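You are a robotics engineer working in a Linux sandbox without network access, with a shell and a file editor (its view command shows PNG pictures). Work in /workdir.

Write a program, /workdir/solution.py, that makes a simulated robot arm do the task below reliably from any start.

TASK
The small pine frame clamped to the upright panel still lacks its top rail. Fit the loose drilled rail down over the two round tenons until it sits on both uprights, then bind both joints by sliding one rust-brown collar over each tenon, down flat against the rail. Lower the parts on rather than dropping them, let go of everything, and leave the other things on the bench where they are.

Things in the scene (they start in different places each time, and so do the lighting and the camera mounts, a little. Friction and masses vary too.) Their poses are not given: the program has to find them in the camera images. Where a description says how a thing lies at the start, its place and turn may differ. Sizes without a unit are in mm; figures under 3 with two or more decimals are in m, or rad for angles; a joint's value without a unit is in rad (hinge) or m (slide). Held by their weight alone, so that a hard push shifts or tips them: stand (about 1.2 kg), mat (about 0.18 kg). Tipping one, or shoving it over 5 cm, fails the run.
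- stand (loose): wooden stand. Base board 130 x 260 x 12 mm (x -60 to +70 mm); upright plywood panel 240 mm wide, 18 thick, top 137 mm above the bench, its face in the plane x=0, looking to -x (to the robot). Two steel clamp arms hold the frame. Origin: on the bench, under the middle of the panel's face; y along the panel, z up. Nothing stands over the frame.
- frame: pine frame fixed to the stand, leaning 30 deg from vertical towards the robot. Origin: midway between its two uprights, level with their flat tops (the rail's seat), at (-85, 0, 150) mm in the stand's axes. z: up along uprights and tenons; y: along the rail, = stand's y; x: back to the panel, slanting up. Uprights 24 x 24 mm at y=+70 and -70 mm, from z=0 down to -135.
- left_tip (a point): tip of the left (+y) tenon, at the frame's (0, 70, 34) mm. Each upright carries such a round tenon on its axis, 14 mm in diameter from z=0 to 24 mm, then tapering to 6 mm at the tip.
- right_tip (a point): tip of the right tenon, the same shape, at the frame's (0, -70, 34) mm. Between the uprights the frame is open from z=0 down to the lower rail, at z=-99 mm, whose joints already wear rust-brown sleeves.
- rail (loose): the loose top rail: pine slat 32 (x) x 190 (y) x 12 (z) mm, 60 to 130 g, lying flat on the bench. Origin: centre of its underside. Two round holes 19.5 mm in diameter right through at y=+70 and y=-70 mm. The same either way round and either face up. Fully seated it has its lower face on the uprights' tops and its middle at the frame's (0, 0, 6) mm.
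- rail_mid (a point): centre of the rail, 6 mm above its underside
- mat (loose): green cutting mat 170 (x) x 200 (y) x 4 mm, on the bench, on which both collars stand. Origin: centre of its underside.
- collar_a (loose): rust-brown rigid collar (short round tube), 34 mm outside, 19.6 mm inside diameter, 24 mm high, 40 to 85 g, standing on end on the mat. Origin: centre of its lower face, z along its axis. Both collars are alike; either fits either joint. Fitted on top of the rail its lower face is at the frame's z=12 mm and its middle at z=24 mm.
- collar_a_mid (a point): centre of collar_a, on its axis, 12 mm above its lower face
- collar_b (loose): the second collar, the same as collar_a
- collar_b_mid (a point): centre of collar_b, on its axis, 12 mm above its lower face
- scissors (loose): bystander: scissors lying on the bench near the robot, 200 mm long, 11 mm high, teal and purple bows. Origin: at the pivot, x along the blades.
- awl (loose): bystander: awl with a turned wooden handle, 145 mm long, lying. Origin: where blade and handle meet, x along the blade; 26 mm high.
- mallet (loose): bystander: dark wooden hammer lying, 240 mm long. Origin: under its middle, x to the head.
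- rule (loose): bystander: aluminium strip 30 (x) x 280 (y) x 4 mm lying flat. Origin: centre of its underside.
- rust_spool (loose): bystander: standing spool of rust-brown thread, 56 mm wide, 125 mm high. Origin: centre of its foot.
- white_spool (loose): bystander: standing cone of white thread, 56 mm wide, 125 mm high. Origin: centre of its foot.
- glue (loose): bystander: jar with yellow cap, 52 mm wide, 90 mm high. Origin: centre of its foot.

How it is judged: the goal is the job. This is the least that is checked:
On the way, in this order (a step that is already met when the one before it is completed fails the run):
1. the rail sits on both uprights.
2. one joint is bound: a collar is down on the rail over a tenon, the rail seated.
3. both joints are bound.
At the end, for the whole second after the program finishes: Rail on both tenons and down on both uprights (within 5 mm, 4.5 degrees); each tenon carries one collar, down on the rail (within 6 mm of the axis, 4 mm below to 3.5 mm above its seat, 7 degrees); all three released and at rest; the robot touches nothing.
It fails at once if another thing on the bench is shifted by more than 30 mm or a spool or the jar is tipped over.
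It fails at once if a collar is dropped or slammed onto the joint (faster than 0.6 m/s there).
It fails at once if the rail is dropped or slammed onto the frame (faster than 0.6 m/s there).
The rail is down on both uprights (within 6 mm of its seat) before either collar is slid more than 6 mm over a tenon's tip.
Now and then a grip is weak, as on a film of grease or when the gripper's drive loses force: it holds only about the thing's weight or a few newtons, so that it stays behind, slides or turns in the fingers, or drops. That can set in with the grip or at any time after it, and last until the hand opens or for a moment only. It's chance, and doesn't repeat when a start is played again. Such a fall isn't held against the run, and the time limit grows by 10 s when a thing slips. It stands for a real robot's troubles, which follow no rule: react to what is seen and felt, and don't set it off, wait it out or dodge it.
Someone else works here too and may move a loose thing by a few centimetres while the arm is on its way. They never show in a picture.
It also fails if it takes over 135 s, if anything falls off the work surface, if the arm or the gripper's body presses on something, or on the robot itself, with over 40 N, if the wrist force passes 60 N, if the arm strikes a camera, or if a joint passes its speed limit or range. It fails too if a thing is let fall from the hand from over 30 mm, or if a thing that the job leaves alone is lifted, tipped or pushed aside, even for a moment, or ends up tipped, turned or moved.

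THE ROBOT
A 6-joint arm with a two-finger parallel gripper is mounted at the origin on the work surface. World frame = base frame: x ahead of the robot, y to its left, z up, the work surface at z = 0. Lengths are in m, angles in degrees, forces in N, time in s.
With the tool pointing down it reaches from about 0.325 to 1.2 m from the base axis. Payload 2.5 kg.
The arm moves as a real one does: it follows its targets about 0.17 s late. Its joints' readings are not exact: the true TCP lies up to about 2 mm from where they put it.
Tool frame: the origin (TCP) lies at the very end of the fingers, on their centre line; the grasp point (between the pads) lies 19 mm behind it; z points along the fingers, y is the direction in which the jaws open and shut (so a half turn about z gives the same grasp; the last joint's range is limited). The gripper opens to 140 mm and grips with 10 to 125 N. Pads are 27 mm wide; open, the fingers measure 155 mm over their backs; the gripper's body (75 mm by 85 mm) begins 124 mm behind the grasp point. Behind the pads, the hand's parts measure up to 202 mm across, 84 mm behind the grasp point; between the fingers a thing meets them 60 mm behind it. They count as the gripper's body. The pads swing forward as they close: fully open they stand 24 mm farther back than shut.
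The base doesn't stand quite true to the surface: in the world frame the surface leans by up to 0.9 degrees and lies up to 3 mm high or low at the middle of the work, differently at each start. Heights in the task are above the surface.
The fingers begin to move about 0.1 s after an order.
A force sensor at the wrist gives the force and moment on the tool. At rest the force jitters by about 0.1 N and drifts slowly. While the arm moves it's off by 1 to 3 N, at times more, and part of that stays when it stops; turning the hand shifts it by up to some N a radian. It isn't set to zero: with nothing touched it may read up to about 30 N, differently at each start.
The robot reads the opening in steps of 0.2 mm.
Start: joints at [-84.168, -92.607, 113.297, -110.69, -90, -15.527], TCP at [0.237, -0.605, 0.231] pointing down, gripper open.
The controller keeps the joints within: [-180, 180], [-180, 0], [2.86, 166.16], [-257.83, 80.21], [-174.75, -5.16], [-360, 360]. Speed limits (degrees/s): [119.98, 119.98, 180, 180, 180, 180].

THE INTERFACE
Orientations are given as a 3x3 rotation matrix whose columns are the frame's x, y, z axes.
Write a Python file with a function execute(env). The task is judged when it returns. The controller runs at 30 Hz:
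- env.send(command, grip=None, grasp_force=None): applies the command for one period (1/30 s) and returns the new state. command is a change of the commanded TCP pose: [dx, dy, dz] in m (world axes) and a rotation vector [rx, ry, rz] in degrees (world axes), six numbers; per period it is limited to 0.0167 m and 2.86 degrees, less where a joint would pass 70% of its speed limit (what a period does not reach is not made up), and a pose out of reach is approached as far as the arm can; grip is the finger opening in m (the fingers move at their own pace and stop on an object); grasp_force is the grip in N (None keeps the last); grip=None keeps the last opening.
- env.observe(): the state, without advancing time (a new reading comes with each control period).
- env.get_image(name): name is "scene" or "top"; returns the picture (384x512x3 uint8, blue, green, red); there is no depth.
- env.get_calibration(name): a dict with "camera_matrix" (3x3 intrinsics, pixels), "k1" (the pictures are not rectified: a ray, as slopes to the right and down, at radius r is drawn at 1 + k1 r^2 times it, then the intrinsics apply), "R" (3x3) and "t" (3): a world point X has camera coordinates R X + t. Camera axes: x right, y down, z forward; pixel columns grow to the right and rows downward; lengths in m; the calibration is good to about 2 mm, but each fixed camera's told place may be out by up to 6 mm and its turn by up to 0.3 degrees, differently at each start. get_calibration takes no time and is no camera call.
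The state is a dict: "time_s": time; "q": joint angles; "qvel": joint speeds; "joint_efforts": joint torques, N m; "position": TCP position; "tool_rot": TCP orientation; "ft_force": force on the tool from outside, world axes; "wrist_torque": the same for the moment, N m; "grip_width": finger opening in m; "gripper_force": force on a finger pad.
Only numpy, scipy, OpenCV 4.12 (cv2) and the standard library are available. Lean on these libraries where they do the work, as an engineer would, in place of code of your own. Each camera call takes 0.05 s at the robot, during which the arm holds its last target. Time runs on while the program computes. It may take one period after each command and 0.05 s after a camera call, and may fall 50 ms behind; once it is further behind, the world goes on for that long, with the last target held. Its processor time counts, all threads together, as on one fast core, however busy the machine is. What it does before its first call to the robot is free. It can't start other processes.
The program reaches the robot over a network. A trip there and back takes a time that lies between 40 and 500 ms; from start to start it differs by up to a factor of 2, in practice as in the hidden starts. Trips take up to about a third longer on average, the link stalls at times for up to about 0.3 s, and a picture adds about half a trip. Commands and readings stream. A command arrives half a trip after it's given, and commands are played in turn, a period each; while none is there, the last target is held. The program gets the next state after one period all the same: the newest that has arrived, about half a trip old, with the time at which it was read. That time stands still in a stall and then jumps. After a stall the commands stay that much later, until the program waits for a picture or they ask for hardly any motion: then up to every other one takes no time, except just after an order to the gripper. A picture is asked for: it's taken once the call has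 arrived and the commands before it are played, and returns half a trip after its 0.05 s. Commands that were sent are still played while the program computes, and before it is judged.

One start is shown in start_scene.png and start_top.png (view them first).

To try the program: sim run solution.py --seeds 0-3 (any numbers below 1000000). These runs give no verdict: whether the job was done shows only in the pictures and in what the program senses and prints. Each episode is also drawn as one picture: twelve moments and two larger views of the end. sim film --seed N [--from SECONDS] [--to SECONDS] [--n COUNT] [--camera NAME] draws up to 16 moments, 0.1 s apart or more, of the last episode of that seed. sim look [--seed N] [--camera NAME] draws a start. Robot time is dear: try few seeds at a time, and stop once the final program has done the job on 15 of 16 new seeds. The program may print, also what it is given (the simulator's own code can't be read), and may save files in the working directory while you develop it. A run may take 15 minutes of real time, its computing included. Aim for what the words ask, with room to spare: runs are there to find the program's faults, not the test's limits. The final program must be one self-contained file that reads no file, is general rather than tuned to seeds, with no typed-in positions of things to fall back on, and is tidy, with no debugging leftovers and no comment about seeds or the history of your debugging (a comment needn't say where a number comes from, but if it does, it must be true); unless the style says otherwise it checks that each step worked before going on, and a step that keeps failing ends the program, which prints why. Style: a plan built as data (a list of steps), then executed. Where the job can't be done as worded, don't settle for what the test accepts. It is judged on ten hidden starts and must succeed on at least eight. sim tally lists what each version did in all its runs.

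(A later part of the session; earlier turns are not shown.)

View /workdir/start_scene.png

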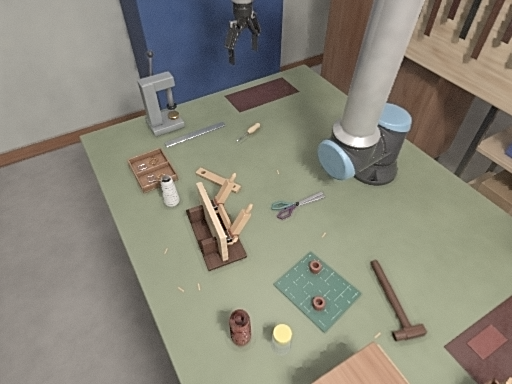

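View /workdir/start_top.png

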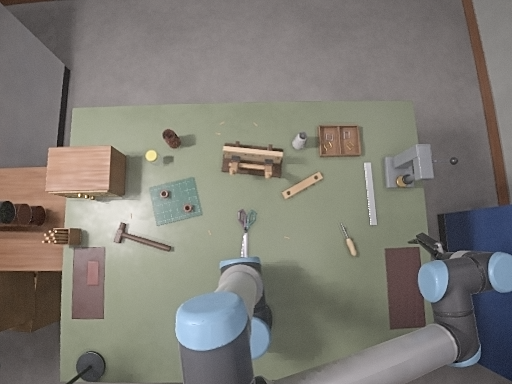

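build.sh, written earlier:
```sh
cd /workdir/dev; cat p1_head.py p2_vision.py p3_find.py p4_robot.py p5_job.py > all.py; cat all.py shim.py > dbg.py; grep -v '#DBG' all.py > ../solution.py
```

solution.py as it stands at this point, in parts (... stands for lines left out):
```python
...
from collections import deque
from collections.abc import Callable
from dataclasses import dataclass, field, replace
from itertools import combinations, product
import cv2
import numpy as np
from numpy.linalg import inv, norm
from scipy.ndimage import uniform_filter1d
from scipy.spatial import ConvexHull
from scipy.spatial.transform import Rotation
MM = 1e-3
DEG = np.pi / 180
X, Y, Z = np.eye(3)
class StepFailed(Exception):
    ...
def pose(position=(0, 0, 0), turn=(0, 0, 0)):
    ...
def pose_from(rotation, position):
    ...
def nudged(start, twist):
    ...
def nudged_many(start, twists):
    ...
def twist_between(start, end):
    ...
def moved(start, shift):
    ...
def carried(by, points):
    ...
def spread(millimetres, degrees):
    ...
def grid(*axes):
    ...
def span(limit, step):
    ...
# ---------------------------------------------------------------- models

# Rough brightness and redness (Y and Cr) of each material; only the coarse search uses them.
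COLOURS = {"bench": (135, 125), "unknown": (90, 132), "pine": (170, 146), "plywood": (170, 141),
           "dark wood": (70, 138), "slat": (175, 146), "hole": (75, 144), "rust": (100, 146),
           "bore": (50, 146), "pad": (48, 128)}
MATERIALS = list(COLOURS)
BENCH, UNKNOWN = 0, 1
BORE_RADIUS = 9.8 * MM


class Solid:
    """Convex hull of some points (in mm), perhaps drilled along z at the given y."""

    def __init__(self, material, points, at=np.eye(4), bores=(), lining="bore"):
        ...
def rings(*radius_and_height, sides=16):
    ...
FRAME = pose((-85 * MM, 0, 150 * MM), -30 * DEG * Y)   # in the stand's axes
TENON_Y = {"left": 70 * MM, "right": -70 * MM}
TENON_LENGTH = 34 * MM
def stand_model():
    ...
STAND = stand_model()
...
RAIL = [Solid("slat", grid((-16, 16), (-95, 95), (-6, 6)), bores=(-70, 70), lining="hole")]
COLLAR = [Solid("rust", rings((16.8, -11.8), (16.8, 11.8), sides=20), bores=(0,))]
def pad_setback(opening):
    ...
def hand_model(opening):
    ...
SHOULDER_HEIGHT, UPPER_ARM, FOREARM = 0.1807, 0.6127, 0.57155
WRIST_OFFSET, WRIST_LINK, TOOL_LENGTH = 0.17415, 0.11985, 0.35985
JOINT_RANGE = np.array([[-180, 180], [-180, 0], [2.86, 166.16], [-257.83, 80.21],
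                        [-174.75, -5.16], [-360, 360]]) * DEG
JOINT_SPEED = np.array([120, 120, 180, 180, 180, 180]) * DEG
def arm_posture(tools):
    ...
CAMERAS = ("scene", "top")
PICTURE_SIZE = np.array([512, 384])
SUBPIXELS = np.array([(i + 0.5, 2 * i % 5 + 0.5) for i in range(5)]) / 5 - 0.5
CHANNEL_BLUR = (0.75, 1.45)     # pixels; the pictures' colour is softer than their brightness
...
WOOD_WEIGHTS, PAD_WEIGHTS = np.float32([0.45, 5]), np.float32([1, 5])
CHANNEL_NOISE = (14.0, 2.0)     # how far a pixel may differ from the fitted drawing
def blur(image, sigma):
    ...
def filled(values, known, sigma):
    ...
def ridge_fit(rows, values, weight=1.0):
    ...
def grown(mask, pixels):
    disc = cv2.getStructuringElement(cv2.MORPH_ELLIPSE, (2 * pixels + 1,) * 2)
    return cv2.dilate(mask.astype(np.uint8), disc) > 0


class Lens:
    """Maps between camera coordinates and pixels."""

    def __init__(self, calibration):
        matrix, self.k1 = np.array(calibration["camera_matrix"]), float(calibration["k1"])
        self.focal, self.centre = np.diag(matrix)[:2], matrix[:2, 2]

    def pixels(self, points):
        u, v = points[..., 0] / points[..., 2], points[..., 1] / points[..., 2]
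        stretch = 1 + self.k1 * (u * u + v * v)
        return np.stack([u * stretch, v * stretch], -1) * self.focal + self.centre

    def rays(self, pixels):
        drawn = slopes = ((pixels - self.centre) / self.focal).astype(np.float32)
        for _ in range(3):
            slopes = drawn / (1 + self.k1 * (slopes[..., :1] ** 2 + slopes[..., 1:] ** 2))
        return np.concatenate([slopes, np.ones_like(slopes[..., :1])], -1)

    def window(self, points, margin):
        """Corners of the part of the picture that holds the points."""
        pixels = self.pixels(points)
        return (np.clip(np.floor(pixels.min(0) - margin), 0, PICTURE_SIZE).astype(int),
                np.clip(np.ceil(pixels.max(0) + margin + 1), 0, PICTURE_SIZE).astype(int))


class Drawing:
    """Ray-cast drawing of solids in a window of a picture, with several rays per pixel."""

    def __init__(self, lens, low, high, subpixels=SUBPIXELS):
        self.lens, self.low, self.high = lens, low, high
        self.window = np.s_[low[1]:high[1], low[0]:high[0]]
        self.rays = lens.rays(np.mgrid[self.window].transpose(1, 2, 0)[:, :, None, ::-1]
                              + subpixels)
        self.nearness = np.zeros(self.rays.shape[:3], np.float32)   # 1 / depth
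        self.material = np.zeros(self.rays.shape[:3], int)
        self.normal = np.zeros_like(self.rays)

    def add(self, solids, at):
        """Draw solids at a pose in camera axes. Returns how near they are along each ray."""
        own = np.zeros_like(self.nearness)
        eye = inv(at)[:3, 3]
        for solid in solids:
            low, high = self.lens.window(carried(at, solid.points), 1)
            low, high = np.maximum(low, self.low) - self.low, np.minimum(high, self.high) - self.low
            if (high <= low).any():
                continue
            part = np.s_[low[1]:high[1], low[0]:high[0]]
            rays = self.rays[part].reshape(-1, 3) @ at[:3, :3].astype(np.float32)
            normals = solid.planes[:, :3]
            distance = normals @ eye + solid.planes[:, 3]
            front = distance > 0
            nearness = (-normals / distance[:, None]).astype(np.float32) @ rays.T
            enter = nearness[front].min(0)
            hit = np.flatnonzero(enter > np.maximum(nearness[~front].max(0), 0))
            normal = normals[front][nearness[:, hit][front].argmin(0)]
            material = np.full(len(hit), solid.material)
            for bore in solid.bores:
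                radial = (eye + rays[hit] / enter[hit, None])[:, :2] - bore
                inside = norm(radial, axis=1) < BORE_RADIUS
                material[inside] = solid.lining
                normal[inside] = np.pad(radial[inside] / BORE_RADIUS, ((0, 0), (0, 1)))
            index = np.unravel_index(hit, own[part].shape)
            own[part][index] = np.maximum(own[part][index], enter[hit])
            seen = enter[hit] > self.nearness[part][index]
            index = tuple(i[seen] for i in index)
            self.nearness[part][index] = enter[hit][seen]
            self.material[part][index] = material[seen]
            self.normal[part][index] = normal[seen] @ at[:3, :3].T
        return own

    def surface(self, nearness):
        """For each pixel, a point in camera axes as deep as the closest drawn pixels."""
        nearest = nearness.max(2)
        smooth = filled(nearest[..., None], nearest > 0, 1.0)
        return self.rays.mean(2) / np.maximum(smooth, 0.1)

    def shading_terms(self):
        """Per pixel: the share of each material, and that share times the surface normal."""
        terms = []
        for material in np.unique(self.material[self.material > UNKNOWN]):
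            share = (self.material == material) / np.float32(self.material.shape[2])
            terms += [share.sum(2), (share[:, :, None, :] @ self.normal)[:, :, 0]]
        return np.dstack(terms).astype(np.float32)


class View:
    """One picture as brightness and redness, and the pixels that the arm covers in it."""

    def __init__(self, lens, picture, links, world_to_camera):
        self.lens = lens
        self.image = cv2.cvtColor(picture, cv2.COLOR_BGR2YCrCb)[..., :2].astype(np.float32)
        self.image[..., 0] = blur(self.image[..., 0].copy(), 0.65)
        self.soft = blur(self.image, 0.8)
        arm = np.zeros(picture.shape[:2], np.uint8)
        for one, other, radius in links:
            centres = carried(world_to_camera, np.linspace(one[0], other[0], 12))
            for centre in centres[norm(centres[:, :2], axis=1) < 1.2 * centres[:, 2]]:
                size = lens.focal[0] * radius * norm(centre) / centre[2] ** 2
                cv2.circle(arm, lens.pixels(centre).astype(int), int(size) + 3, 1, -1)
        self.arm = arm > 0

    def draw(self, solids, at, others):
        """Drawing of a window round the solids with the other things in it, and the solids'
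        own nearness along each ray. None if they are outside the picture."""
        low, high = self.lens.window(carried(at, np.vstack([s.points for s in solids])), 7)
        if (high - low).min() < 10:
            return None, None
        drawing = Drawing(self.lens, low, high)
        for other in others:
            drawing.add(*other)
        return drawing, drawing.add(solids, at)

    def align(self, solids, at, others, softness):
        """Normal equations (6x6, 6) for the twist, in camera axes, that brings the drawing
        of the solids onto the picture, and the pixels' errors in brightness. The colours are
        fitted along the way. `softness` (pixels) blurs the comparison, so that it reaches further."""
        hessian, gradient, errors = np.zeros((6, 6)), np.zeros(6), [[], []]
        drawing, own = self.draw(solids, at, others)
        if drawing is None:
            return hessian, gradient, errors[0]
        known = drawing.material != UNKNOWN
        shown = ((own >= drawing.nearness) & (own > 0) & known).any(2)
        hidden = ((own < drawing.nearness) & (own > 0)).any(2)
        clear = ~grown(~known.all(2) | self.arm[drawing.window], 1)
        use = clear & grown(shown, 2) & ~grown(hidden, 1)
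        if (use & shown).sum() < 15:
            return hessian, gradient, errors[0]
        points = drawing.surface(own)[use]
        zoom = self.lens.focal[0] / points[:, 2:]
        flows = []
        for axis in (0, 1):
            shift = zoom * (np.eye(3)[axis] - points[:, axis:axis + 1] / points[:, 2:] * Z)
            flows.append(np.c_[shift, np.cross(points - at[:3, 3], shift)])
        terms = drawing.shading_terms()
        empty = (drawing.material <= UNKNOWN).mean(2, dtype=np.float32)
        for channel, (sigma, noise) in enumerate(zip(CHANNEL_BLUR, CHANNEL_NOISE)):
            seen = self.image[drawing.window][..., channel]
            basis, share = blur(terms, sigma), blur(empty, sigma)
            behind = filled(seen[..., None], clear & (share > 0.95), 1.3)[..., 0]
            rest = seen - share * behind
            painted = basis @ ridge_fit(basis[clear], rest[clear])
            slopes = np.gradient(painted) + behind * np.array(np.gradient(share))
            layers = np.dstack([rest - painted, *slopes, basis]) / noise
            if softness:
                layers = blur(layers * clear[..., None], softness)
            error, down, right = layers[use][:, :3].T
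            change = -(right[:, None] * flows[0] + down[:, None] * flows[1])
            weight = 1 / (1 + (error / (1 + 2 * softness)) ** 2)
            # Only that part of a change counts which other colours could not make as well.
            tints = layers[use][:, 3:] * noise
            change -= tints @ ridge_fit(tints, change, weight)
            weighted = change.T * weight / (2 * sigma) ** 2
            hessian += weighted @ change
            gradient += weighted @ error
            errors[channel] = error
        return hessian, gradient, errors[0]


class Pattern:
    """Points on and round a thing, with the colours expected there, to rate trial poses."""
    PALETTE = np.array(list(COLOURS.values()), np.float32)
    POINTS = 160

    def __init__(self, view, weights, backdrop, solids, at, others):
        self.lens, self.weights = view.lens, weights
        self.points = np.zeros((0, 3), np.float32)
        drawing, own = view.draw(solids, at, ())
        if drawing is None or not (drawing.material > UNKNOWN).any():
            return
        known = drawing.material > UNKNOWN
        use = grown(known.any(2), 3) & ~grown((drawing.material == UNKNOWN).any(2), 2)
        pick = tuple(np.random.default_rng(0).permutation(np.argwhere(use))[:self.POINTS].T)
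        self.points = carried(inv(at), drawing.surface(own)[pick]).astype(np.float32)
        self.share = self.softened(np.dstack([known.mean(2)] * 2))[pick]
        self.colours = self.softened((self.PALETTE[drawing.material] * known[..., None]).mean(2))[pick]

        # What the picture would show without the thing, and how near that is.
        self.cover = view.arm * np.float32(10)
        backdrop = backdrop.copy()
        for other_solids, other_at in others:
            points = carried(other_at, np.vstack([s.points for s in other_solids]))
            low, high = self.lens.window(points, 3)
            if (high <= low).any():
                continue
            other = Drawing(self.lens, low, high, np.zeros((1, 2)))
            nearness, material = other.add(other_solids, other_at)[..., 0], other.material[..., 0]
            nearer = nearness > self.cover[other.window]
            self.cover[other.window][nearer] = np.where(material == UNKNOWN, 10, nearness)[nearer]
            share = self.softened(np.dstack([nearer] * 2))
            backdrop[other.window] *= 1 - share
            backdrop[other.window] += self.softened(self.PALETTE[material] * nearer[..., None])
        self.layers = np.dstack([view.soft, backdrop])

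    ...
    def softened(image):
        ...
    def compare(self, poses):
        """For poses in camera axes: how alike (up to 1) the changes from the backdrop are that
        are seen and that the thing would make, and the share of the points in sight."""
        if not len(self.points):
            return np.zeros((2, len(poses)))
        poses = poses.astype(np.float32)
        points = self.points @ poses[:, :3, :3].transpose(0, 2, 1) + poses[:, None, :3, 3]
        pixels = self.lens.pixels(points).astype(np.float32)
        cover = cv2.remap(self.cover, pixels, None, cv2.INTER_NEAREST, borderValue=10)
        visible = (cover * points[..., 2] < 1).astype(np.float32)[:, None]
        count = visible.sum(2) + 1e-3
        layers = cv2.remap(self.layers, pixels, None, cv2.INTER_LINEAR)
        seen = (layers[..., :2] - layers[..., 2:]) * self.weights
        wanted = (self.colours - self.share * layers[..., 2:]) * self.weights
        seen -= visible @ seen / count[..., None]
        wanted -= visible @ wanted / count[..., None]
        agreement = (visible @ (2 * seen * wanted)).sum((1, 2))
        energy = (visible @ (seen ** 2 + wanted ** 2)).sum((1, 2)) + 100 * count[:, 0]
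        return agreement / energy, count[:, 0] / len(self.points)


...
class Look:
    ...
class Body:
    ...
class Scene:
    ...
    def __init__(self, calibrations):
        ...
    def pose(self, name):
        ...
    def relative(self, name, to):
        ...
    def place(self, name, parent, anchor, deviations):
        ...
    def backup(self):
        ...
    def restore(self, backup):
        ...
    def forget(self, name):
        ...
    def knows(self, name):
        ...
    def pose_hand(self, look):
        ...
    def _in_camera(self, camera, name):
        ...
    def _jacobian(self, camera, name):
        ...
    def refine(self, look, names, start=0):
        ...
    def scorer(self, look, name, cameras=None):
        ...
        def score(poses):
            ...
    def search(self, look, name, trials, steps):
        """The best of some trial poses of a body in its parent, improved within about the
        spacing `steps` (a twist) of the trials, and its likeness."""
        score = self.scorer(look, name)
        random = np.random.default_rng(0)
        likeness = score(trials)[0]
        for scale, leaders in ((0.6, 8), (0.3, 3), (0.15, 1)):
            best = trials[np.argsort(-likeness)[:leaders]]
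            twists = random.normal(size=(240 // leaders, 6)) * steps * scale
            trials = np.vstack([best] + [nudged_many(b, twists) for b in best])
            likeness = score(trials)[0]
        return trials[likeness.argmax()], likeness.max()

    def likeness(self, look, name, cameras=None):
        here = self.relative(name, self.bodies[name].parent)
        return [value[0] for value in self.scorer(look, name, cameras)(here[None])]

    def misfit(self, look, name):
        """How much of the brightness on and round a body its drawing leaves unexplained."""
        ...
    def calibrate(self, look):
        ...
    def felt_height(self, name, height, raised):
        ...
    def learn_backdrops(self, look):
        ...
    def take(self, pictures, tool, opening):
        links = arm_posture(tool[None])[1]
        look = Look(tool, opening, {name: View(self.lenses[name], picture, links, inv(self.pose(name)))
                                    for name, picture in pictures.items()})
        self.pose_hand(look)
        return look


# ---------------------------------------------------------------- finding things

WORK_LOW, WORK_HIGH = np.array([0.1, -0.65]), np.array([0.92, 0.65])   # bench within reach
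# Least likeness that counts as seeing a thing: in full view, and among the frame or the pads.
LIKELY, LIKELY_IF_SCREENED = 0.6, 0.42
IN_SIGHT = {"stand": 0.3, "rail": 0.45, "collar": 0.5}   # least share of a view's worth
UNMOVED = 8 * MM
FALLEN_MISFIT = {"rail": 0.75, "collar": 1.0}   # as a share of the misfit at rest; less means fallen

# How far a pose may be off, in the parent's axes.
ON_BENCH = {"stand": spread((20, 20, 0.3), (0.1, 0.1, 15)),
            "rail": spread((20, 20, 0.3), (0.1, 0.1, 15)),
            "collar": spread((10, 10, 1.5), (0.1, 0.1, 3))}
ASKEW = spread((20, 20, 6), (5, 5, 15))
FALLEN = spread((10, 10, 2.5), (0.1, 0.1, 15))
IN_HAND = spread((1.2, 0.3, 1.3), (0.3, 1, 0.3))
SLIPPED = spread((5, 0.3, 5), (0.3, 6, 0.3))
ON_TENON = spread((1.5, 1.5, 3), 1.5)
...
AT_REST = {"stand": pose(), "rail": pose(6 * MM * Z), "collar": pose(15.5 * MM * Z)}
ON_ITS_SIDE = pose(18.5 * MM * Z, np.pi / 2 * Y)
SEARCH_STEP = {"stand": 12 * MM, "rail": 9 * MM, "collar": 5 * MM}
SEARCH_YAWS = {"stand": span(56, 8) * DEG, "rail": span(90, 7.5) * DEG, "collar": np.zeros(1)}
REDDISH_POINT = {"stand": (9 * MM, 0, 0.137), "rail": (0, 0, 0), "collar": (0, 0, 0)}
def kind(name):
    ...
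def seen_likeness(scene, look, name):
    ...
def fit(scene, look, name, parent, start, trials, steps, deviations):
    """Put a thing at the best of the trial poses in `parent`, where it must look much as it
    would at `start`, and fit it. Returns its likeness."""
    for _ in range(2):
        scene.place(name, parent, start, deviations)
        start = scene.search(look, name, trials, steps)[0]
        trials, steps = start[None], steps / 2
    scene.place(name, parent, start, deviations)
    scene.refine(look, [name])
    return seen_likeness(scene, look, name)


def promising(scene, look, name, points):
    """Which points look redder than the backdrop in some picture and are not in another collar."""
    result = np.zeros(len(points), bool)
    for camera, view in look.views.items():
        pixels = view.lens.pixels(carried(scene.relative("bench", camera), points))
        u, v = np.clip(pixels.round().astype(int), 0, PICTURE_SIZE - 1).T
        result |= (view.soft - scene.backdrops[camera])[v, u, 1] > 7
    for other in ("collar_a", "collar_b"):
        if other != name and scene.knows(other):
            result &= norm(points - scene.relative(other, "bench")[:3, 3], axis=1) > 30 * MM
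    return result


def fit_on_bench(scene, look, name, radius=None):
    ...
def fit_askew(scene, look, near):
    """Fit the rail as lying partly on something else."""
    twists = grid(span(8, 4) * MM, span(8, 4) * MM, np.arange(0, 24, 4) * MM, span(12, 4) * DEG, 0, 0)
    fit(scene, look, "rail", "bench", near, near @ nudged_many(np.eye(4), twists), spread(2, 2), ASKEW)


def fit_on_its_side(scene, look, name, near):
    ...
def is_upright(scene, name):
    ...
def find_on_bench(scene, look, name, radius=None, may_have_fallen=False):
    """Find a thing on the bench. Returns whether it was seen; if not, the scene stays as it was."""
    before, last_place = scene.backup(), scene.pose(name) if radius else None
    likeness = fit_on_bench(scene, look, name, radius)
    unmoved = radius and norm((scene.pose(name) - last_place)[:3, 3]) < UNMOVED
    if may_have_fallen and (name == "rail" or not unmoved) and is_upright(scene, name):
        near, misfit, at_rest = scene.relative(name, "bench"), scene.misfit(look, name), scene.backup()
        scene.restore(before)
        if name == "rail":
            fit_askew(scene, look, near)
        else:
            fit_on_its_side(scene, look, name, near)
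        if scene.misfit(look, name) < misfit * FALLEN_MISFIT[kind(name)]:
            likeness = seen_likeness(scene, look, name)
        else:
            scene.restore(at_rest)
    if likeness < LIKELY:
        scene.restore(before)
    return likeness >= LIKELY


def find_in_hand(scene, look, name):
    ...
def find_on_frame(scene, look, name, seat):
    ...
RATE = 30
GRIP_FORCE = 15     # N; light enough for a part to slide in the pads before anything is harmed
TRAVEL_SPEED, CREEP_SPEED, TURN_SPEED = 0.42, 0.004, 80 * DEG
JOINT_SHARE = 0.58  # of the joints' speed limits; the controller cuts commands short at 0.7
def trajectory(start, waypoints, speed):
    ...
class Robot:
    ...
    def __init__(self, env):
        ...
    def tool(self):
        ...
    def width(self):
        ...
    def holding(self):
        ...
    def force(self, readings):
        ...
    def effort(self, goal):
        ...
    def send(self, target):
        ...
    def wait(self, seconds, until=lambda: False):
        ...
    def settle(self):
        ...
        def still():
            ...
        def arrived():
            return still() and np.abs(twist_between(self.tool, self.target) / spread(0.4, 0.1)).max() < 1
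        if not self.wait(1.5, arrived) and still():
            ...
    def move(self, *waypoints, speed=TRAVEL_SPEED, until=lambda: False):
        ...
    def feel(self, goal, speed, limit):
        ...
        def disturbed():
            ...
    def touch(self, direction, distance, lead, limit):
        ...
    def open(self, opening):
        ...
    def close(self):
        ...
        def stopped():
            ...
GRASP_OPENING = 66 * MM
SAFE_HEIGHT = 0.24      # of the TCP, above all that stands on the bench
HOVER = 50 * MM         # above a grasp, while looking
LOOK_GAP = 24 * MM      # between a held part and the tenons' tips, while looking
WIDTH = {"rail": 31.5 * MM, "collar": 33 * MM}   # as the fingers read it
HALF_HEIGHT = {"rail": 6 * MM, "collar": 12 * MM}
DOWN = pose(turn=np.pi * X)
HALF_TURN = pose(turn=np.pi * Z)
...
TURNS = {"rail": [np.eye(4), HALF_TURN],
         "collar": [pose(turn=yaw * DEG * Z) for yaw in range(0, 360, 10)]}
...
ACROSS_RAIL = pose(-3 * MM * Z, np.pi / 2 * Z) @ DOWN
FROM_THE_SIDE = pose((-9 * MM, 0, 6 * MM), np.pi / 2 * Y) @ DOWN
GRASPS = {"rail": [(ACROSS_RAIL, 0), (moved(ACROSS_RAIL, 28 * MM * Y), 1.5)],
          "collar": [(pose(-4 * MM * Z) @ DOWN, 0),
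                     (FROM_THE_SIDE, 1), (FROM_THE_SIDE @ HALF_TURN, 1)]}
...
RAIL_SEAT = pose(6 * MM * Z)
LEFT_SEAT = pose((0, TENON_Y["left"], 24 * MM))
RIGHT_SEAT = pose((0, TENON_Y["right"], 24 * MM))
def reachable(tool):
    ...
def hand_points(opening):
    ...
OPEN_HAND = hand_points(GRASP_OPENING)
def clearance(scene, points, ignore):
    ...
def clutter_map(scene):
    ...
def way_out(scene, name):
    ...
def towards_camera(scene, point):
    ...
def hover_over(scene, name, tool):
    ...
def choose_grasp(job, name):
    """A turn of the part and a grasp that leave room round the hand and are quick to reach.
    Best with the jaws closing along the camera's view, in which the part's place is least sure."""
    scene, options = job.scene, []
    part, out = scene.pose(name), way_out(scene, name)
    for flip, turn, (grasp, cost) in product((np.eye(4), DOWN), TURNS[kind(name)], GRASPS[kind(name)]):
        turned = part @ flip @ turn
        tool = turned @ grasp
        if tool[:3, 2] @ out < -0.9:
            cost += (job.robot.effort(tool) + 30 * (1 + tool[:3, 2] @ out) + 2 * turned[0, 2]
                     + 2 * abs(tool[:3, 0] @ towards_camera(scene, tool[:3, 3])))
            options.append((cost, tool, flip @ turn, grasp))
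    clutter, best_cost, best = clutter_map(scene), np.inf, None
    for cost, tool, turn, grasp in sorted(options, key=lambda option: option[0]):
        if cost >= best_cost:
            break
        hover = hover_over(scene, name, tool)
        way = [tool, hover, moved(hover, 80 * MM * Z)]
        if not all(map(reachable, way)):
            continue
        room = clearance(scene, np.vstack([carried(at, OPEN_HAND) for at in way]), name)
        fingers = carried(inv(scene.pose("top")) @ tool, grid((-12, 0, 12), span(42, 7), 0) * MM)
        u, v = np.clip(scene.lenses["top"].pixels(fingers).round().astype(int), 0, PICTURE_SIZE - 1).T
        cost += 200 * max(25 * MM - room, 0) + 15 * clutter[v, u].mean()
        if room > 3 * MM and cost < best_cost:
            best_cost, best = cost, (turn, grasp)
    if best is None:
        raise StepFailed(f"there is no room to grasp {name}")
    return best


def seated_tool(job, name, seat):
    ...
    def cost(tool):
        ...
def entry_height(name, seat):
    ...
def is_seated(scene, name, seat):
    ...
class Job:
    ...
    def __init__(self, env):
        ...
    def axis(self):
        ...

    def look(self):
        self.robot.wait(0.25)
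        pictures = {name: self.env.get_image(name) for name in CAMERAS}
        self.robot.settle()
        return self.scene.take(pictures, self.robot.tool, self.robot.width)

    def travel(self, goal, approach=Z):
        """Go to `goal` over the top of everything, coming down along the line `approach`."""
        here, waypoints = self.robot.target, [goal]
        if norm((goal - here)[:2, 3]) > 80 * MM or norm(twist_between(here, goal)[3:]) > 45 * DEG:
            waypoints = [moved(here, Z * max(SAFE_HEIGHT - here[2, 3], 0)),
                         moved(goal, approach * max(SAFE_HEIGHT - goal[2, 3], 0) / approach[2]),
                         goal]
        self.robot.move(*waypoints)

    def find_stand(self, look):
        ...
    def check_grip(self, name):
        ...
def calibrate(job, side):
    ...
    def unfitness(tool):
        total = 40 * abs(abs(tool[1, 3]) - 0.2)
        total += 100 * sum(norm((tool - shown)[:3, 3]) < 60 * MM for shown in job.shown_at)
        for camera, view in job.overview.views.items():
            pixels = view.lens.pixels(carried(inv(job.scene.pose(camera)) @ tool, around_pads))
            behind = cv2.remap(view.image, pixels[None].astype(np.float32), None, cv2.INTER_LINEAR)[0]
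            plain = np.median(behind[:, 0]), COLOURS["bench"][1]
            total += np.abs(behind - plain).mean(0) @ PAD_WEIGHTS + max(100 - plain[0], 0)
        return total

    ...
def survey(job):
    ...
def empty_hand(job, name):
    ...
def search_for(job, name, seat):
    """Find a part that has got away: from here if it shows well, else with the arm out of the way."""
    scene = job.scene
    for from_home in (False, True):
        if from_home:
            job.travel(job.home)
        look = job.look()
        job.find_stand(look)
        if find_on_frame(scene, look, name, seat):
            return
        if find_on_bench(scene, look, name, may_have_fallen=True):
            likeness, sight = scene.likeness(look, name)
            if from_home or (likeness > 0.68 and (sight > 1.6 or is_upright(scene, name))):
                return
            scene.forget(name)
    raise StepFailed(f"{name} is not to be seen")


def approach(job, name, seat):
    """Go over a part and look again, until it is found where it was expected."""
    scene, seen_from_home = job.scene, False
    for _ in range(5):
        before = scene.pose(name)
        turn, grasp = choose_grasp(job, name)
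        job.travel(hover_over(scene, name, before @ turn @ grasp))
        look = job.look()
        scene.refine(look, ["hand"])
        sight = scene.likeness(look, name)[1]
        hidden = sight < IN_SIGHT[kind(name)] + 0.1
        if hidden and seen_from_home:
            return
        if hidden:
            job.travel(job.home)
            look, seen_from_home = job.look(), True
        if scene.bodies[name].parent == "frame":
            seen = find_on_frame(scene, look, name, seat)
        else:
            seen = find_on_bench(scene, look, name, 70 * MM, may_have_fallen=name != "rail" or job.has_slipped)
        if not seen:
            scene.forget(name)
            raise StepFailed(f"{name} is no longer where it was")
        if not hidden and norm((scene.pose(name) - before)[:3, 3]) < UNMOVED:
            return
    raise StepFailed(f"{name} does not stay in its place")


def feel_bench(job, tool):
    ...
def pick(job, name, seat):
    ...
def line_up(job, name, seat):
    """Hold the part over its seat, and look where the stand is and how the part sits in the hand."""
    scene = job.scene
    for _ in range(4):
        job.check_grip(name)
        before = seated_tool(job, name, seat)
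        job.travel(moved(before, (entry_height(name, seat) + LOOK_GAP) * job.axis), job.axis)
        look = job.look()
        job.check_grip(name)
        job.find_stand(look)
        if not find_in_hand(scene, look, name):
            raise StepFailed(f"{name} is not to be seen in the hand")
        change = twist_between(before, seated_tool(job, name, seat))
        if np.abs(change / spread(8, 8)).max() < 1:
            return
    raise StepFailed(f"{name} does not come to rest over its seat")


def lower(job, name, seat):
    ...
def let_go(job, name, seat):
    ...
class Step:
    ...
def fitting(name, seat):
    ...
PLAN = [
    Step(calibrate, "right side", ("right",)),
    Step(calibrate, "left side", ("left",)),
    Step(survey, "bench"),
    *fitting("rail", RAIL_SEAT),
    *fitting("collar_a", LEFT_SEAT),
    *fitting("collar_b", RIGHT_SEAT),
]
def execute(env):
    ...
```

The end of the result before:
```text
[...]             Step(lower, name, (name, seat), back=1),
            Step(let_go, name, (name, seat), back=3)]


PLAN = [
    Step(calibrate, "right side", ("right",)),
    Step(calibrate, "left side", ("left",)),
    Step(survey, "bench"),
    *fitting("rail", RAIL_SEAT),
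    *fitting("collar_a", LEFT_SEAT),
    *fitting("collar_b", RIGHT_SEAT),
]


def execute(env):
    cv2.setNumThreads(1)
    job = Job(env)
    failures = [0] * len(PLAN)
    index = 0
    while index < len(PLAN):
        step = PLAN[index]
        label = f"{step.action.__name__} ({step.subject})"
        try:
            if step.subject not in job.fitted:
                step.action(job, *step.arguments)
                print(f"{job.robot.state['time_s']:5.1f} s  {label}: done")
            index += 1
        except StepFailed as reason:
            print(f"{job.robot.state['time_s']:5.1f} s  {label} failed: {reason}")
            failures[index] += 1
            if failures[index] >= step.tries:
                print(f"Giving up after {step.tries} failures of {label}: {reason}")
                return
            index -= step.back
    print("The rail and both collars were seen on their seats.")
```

```bash
cd /workdir && cat dev/ed.py && cat > /tmp/e.py <<'EOF'
exec(open('/workdir/dev/ed.py').read())
edit('p1_head.py', 'BENCH, UNKNOWN = 0, 1\n', 'UNKNOWN = MATERIALS.index("unknown")\n')
edit('p2_vision.py',
 '''        of the solids onto the picture, and the pixels' errors in brightness. The colours are
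        fitted along the way. `softness` (pixels) blurs the comparison, so that it reaches further."""''',
 '''        of the solids onto the picture, and the pixels' errors in brightness. The colours are
        fitted along the way. `softness` (pixels) blurs the comparison to make it reach further."""''',
 '''        self.colours = self.softened((self.PALETTE[drawing.material] * known[..., None]).mean(2))[pick]
''',
 '''        painted = (self.PALETTE[drawing.material] * known[..., None]).mean(2)
        self.colours = self.softened(painted)[pick]
''',
 '''    POINTS = 160
''', '''    POINTS = 160
    IN_FRONT = 10   # a nearness (1 / m) that hides everything
''',
 'view.arm * np.float32(10)', 'view.arm * np.float32(self.IN_FRONT)',
 '''            self.cover[other.window][nearer] = np.where(material == UNKNOWN, 10, nearness)[nearer]
''', '''            nearness[material == UNKNOWN] = self.IN_FRONT
            self.cover[other.window][nearer] = nearness[nearer]
''',
 'borderValue=10', 'borderValue=self.IN_FRONT',
 '''        spacing `steps` (a twist) of the trials, and its likeness."""''', '''        spacing `steps` (a twist) of the trials."""''',
 'return trials[likeness.argmax()], likeness.max()', 'return trials[likeness.argmax()]',
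 'def likeness(self, look, name, cameras=None):', 'def likeness(self, look, name):',
 'self.scorer(look, name, cameras)(here[None])', 'self.scorer(look, name)(here[None])',
 '''        look = Look(tool, opening, {name: View(self.lenses[name], picture, links, inv(self.pose(name)))
                                    for name, picture in pictures.items()})
''', '''        views = {name: View(self.lenses[name], picture, links, inv(self.pose(name)))
                 for name, picture in pictures.items()}
        look = Look(tool, opening, views)
''')
edit('p3_find.py',
 '''FALLEN_MISFIT = {"rail": 0.75, "collar": 1.0}   # as a share of the misfit at rest; less means fallen
''', '''# A part has fallen if that leaves less than this share of the misfit of it being at rest.
FALLEN_MISFIT = {"rail": 0.75, "collar": 1.0}
''',
 'scene.search(look, name, trials, steps)[0]', 'scene.search(look, name, trials, steps)',
 '''    twists = grid(span(8, 4) * MM, span(8, 4) * MM, np.arange(0, 24, 4) * MM, span(12, 4) * DEG, 0, 0)
    fit(scene, look, "rail", "bench", near, near @ nudged_many(np.eye(4), twists), spread(2, 2), ASKEW)
''', '''    twists = grid(span(8, 4), span(8, 4), np.arange(0, 24, 4), span(12, 4), 0, 0) * spread(1, 1)
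    trials = near @ nudged_many(np.eye(4), twists)
    fit(scene, look, "rail", "bench", near, trials, spread(2, 2), ASKEW)
''',
 '''        near, misfit, at_rest = scene.relative(name, "bench"), scene.misfit(look, name), scene.backup()
''', '''        near, at_rest = scene.relative(name, "bench"), scene.backup()
        misfit = scene.misfit(look, name)
''')
edit('p4_robot.py',
 '''            return still() and np.abs(twist_between(self.tool, self.target) / spread(0.4, 0.1)).max() < 1
''', '''            error = twist_between(self.tool, self.target)
            return still() and np.abs(error / spread(0.4, 0.1)).max() < 1
''')
edit('p5_job.py',
 '''    for flip, turn, (grasp, cost) in product((np.eye(4), DOWN), TURNS[kind(name)], GRASPS[kind(name)]):
''', '''    ways = product((np.eye(4), DOWN), TURNS[kind(name)], GRASPS[kind(name)])
    for flip, turn, (grasp, cost) in ways:
''',
 '''        u, v = np.clip(scene.lenses["top"].pixels(fingers).round().astype(int), 0, PICTURE_SIZE - 1).T
        cost += 200 * max(25 * MM - room, 0) + 15 * clutter[v, u].mean()
''', '''        cost += 200 * max(25 * MM - room, 0) + 15 * clutter[scene.lenses["top"].index(fingers)].mean()
'''.replace('''        cost += 200 * max(25 * MM - room, 0) + 15 * clutter[scene.lenses["top"].index(fingers)].mean()
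''','''        cost += 200 * max(25 * MM - room, 0)
        cost += 15 * clutter[scene.lenses["top"].index(fingers)].mean()
'''),
 '''            behind = cv2.remap(view.image, pixels[None].astype(np.float32), None, cv2.INTER_LINEAR)[0]
''', '''            behind = cv2.remap(view.image, np.float32([pixels]), None, cv2.INTER_LINEAR)[0]
''',
 '''    """Find a part that has got away: from here if it shows well, else with the arm out of the way."""''',
 '''    """Find a part that has got away: from here if it shows well, else with the arm withdrawn."""''',
 '''            seen = find_on_bench(scene, look, name, 70 * MM, may_have_fallen=name != "rail" or job.has_slipped)
''', '''            seen = find_on_bench(scene, look, name, 70 * MM,
                                 may_have_fallen=name != "rail" or job.has_slipped)
''',
 '''    """Hold the part over its seat, and look where the stand is and how the part sits in the hand."""''',
 '''    """Hold the part over its seat and look where the stand is and how the part is held."""''',
 '''    def travel(self, goal, approach=Z):
        """Go to `goal` over the top of everything, coming down along the line `approach`."""''',
 '''    def travel(self, goal, line=Z):
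        """Go to `goal` over the top of everything, coming down along `line`."""''',
 'moved(goal, approach * max(SAFE_HEIGHT - goal[2, 3], 0) / approach[2]),', 'moved(goal, line * max(SAFE_HEIGHT - goal[2, 3], 0) / line[2]),')
edit('p2_vision.py', '''    def rays(self, pixels):
''', '''    def index(self, points):
        """Rows and columns of the pixels nearest to the points."""
        u, v = np.clip(self.pixels(points).round().astype(int), 0, PICTURE_SIZE - 1).T
        return v, u

    def rays(self, pixels):
''')
edit('p3_find.py', '''        pixels = view.lens.pixels(carried(scene.relative("bench", camera), points))
        u, v = np.clip(pixels.round().astype(int), 0, PICTURE_SIZE - 1).T
        result |= (view.soft - scene.backdrops[camera])[v, u, 1] > 7
''', '''        index = view.lens.index(carried(scene.relative("bench", camera), points))
        result |= (view.soft - scene.backdrops[camera])[index][:, 1] > 7
''')
EOF
python3 /tmp/e.py && sh dev/build.sh; awk 'length>100 {print FNR": "$0}' solution.py; grep -n -i "seed\|DBG\|pickle\|open(\"" solution.py; python3 -m pyflakes solution.py 2>&1 | head; python3 -c "import solution"; sim tally
```

```text
def edit(f,*pairs):
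    f='/workdir/dev/'+f;s=open(f).read()
    for a,b in zip(pairs[::2],pairs[1::2]):
        assert s.count(a)==1,(s.count(a),a)
        s=s.replace(a,b)
    open(f,'w').write(s)
def cut(f,a,b,new):
    f='/workdir/dev/'+f;s=open(f).read();i=s.index(a);j=s.index(b,i) if b else len(s)
    open(f,'w').write(s[:i]+new+s[j:])
versions 1-5: 15 runs
version 6, dev/touch.py: 4 runs, on seeds 1-4; peak wrist force 60 N, highest fall 0 mm, largest shift of a thing to be left alone 0 mm
version 7, dev/touch.py: 4 runs, on seeds 1-4; peak wrist force 25 N, highest fall 0 mm, largest shift of a thing to be left alone 0 mm
version 8, dev/dbg.py: 4 runs, on seeds 1-4; peak wrist force 30 N, highest fall 0 mm, largest shift of a thing to be left alone 0 mm
version 9, dev/dbg.py: 4 runs, on seeds 5-8; peak wrist force 35 N, highest fall 0 mm, largest shift of a thing to be left alone 0 mm
version 10, dev/s2.py: 1 runs, on seeds 5; peak wrist force 35 N, highest fall 4 mm, largest shift of a thing to be left alone 0 mm
version 11, dev/s1.py: 1 runs, on seeds 1; peak wrist force 31 N, highest fall 2 mm, largest shift of a thing to be left alone 0 mm
version 12, dev/dbg.py: 8 runs, on seeds 100-107; peak wrist force 32 N, highest fall 0 mm, largest shift of a thing to be left alone 0 mm
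version 13, dev/s2.py: 1 runs, on seeds 3; peak wrist force 56 N, highest fall 6 mm, largest shift of a thing to be left alone 0 mm
version 14, dev/s1.py: 1 runs, on seeds 4; peak wrist force 31 N, highest fall 2 mm, largest shift of a thing to be left alone 0 mm
version 15, dev/s1.py: 1 runs, on seeds 10; peak wrist force 26 N, highest fall 0 mm, largest shift of a thing to be left alone 0 mm
version 16, dev/s2.py: 1 runs, on seeds 4; peak wrist force 27 N, highest fall 2 mm, largest shift of a thing to be left alone 0 mm
version 17, dev/dbg.py: 1 runs, on seeds 9; peak wrist force 35 N, highest fall 0 mm, largest shift of a thing to be left alone 0 mm
The program as it stands hasn't run.
```

```bash
cd /workdir && cat > /tmp/e.py <<'EOF'
exec(open('/workdir/dev/ed.py').read())
edit('p5_job.py', '''    if best is None:
        raise''', '''    if best is None:
        scene.forget(name)
        raise''')
EOF
python3 /tmp/e.py && sh dev/build.sh && time sim run solution.py --seeds 200-203
```

```text
seed 200: ran (84.83 s, 6.9 s of it while the program computed)
  peaks (forces smoothed over 0.04 s; joint_speed as a share of its limit): {'wrist_N': 36.36, 'joint_speed': 0.58}
  printed:
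      4.8 s  calibrate (right side): done
      8.6 s  calibrate (left side): done
      8.6 s  survey (bench): done
     27.8 s  pick (rail): done
     31.3 s  line_up (rail): done
     37.3 s  lower (rail): done
     40.5 s  let_go (rail): done
     48.8 s  pick (collar_a): done
     52.4 s  line_up (collar_a): done
     58.2 s  lower (collar_a): done
     61.5 s  let_go (collar_a): done
     69.9 s  pick (collar_b): done
     73.3 s  line_up (collar_b): done
     79.9 s  lower (collar_b): done
     83.0 s  let_go (collar_b): done
    The rail and both collars were seen on their seats.
seed 201: ran (83.29 s, 7.09 s of it while the program computed)
  peaks (forces smoothed over 0.04 s; joint_speed as a share of its limit): {'wrist_N': 18.9, 'joint_speed': 0.59}
  printed:
      5.1 s  calibrate (right side): done
      9.0 s  calibrate (left side): done
      9.0 s  survey (bench): done
     27.3 s  pick (rail): done
     30.8 s  line_up (rail): done
     37.3 s  lower (rail): done
     40.4 s  let_go (rail): done
     48.6 s  pick (collar_a): done
     51.9 s  line_up (collar_a): done
     57.7 s  lower (collar_a): done
     60.8 s  let_go (collar_a): done
     69.2 s  pick (collar_b): done
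     72.5 s  line_up (collar_b): done
     78.2 s  lower (collar_b): done
     81.4 s  let_go (collar_b): done
    The rail and both collars were seen on their seats.
seed 202: ran (88.11 s, 7.91 s of it while the program computed)
  peaks (forces smoothed over 0.04 s; joint_speed as a share of its limit): {'wrist_N': 34.75, 'joint_speed': 0.59}
  printed:
      4.5 s  calibrate (right side): done
      8.0 s  calibrate (left side): done
      8.0 s  survey (bench): done
     34.6 s  pick (rail): done
     37.5 s  line_up (rail): done
     43.7 s  lower (rail): done
     46.5 s  let_go (rail): done
     54.5 s  pick (collar_a): done
     57.9 s  line_up (collar_a): done
     64.0 s  lower (collar_a): done
     66.7 s  let_go (collar_a): done
     74.5 s  pick (collar_b): done
     77.7 s  line_up (collar_b): done
     83.6 s  lower (collar_b): done
     86.3 s  let_go (collar_b): done
    The rail and both collars were seen on their seats.
seed 203: ran (90.77 s, 7.62 s of it while the program computed)
  peaks (forces smoothed over 0.04 s; joint_speed as a share of its limit): {'wrist_N': 23.03, 'joint_speed': 0.59}; upsets: ['rail was moved 23 mm at 13.6 s']
  printed:
      4.8 s  calibrate (right side): done
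      8.8 s  calibrate (left side): done
      8.8 s  survey (bench): done
     35.3 s  pick (rail): done
     38.3 s  line_up (rail): done
     44.1 s  lower (rail): done
     47.0 s  let_go (rail): done
     54.8 s  pick (collar_a): done
     58.5 s  line_up (collar_a): done
     64.5 s  lower (collar_a): done
     67.6 s  let_go (collar_a): done
     76.0 s  pick (collar_b): done
     79.2 s  line_up (collar_b): done
     84.6 s  lower (collar_b): done
     88.9 s  let_go (collar_b): done
    The rail and both collars were seen on their seats.
seed 200 drawn, picture: /workdir/pics/film_50_200.png
seed 201 drawn, picture: /workdir/pics/film_50_201.png
seed 202 drawn, picture: /workdir/pics/film_50_202.png
seed 203 drawn, picture: /workdir/pics/film_50_203.png
4 run

real	1m33.726s
user	0m0.018s
sys	0m0.004s
```

View /workdir/pics/film_50_200.png

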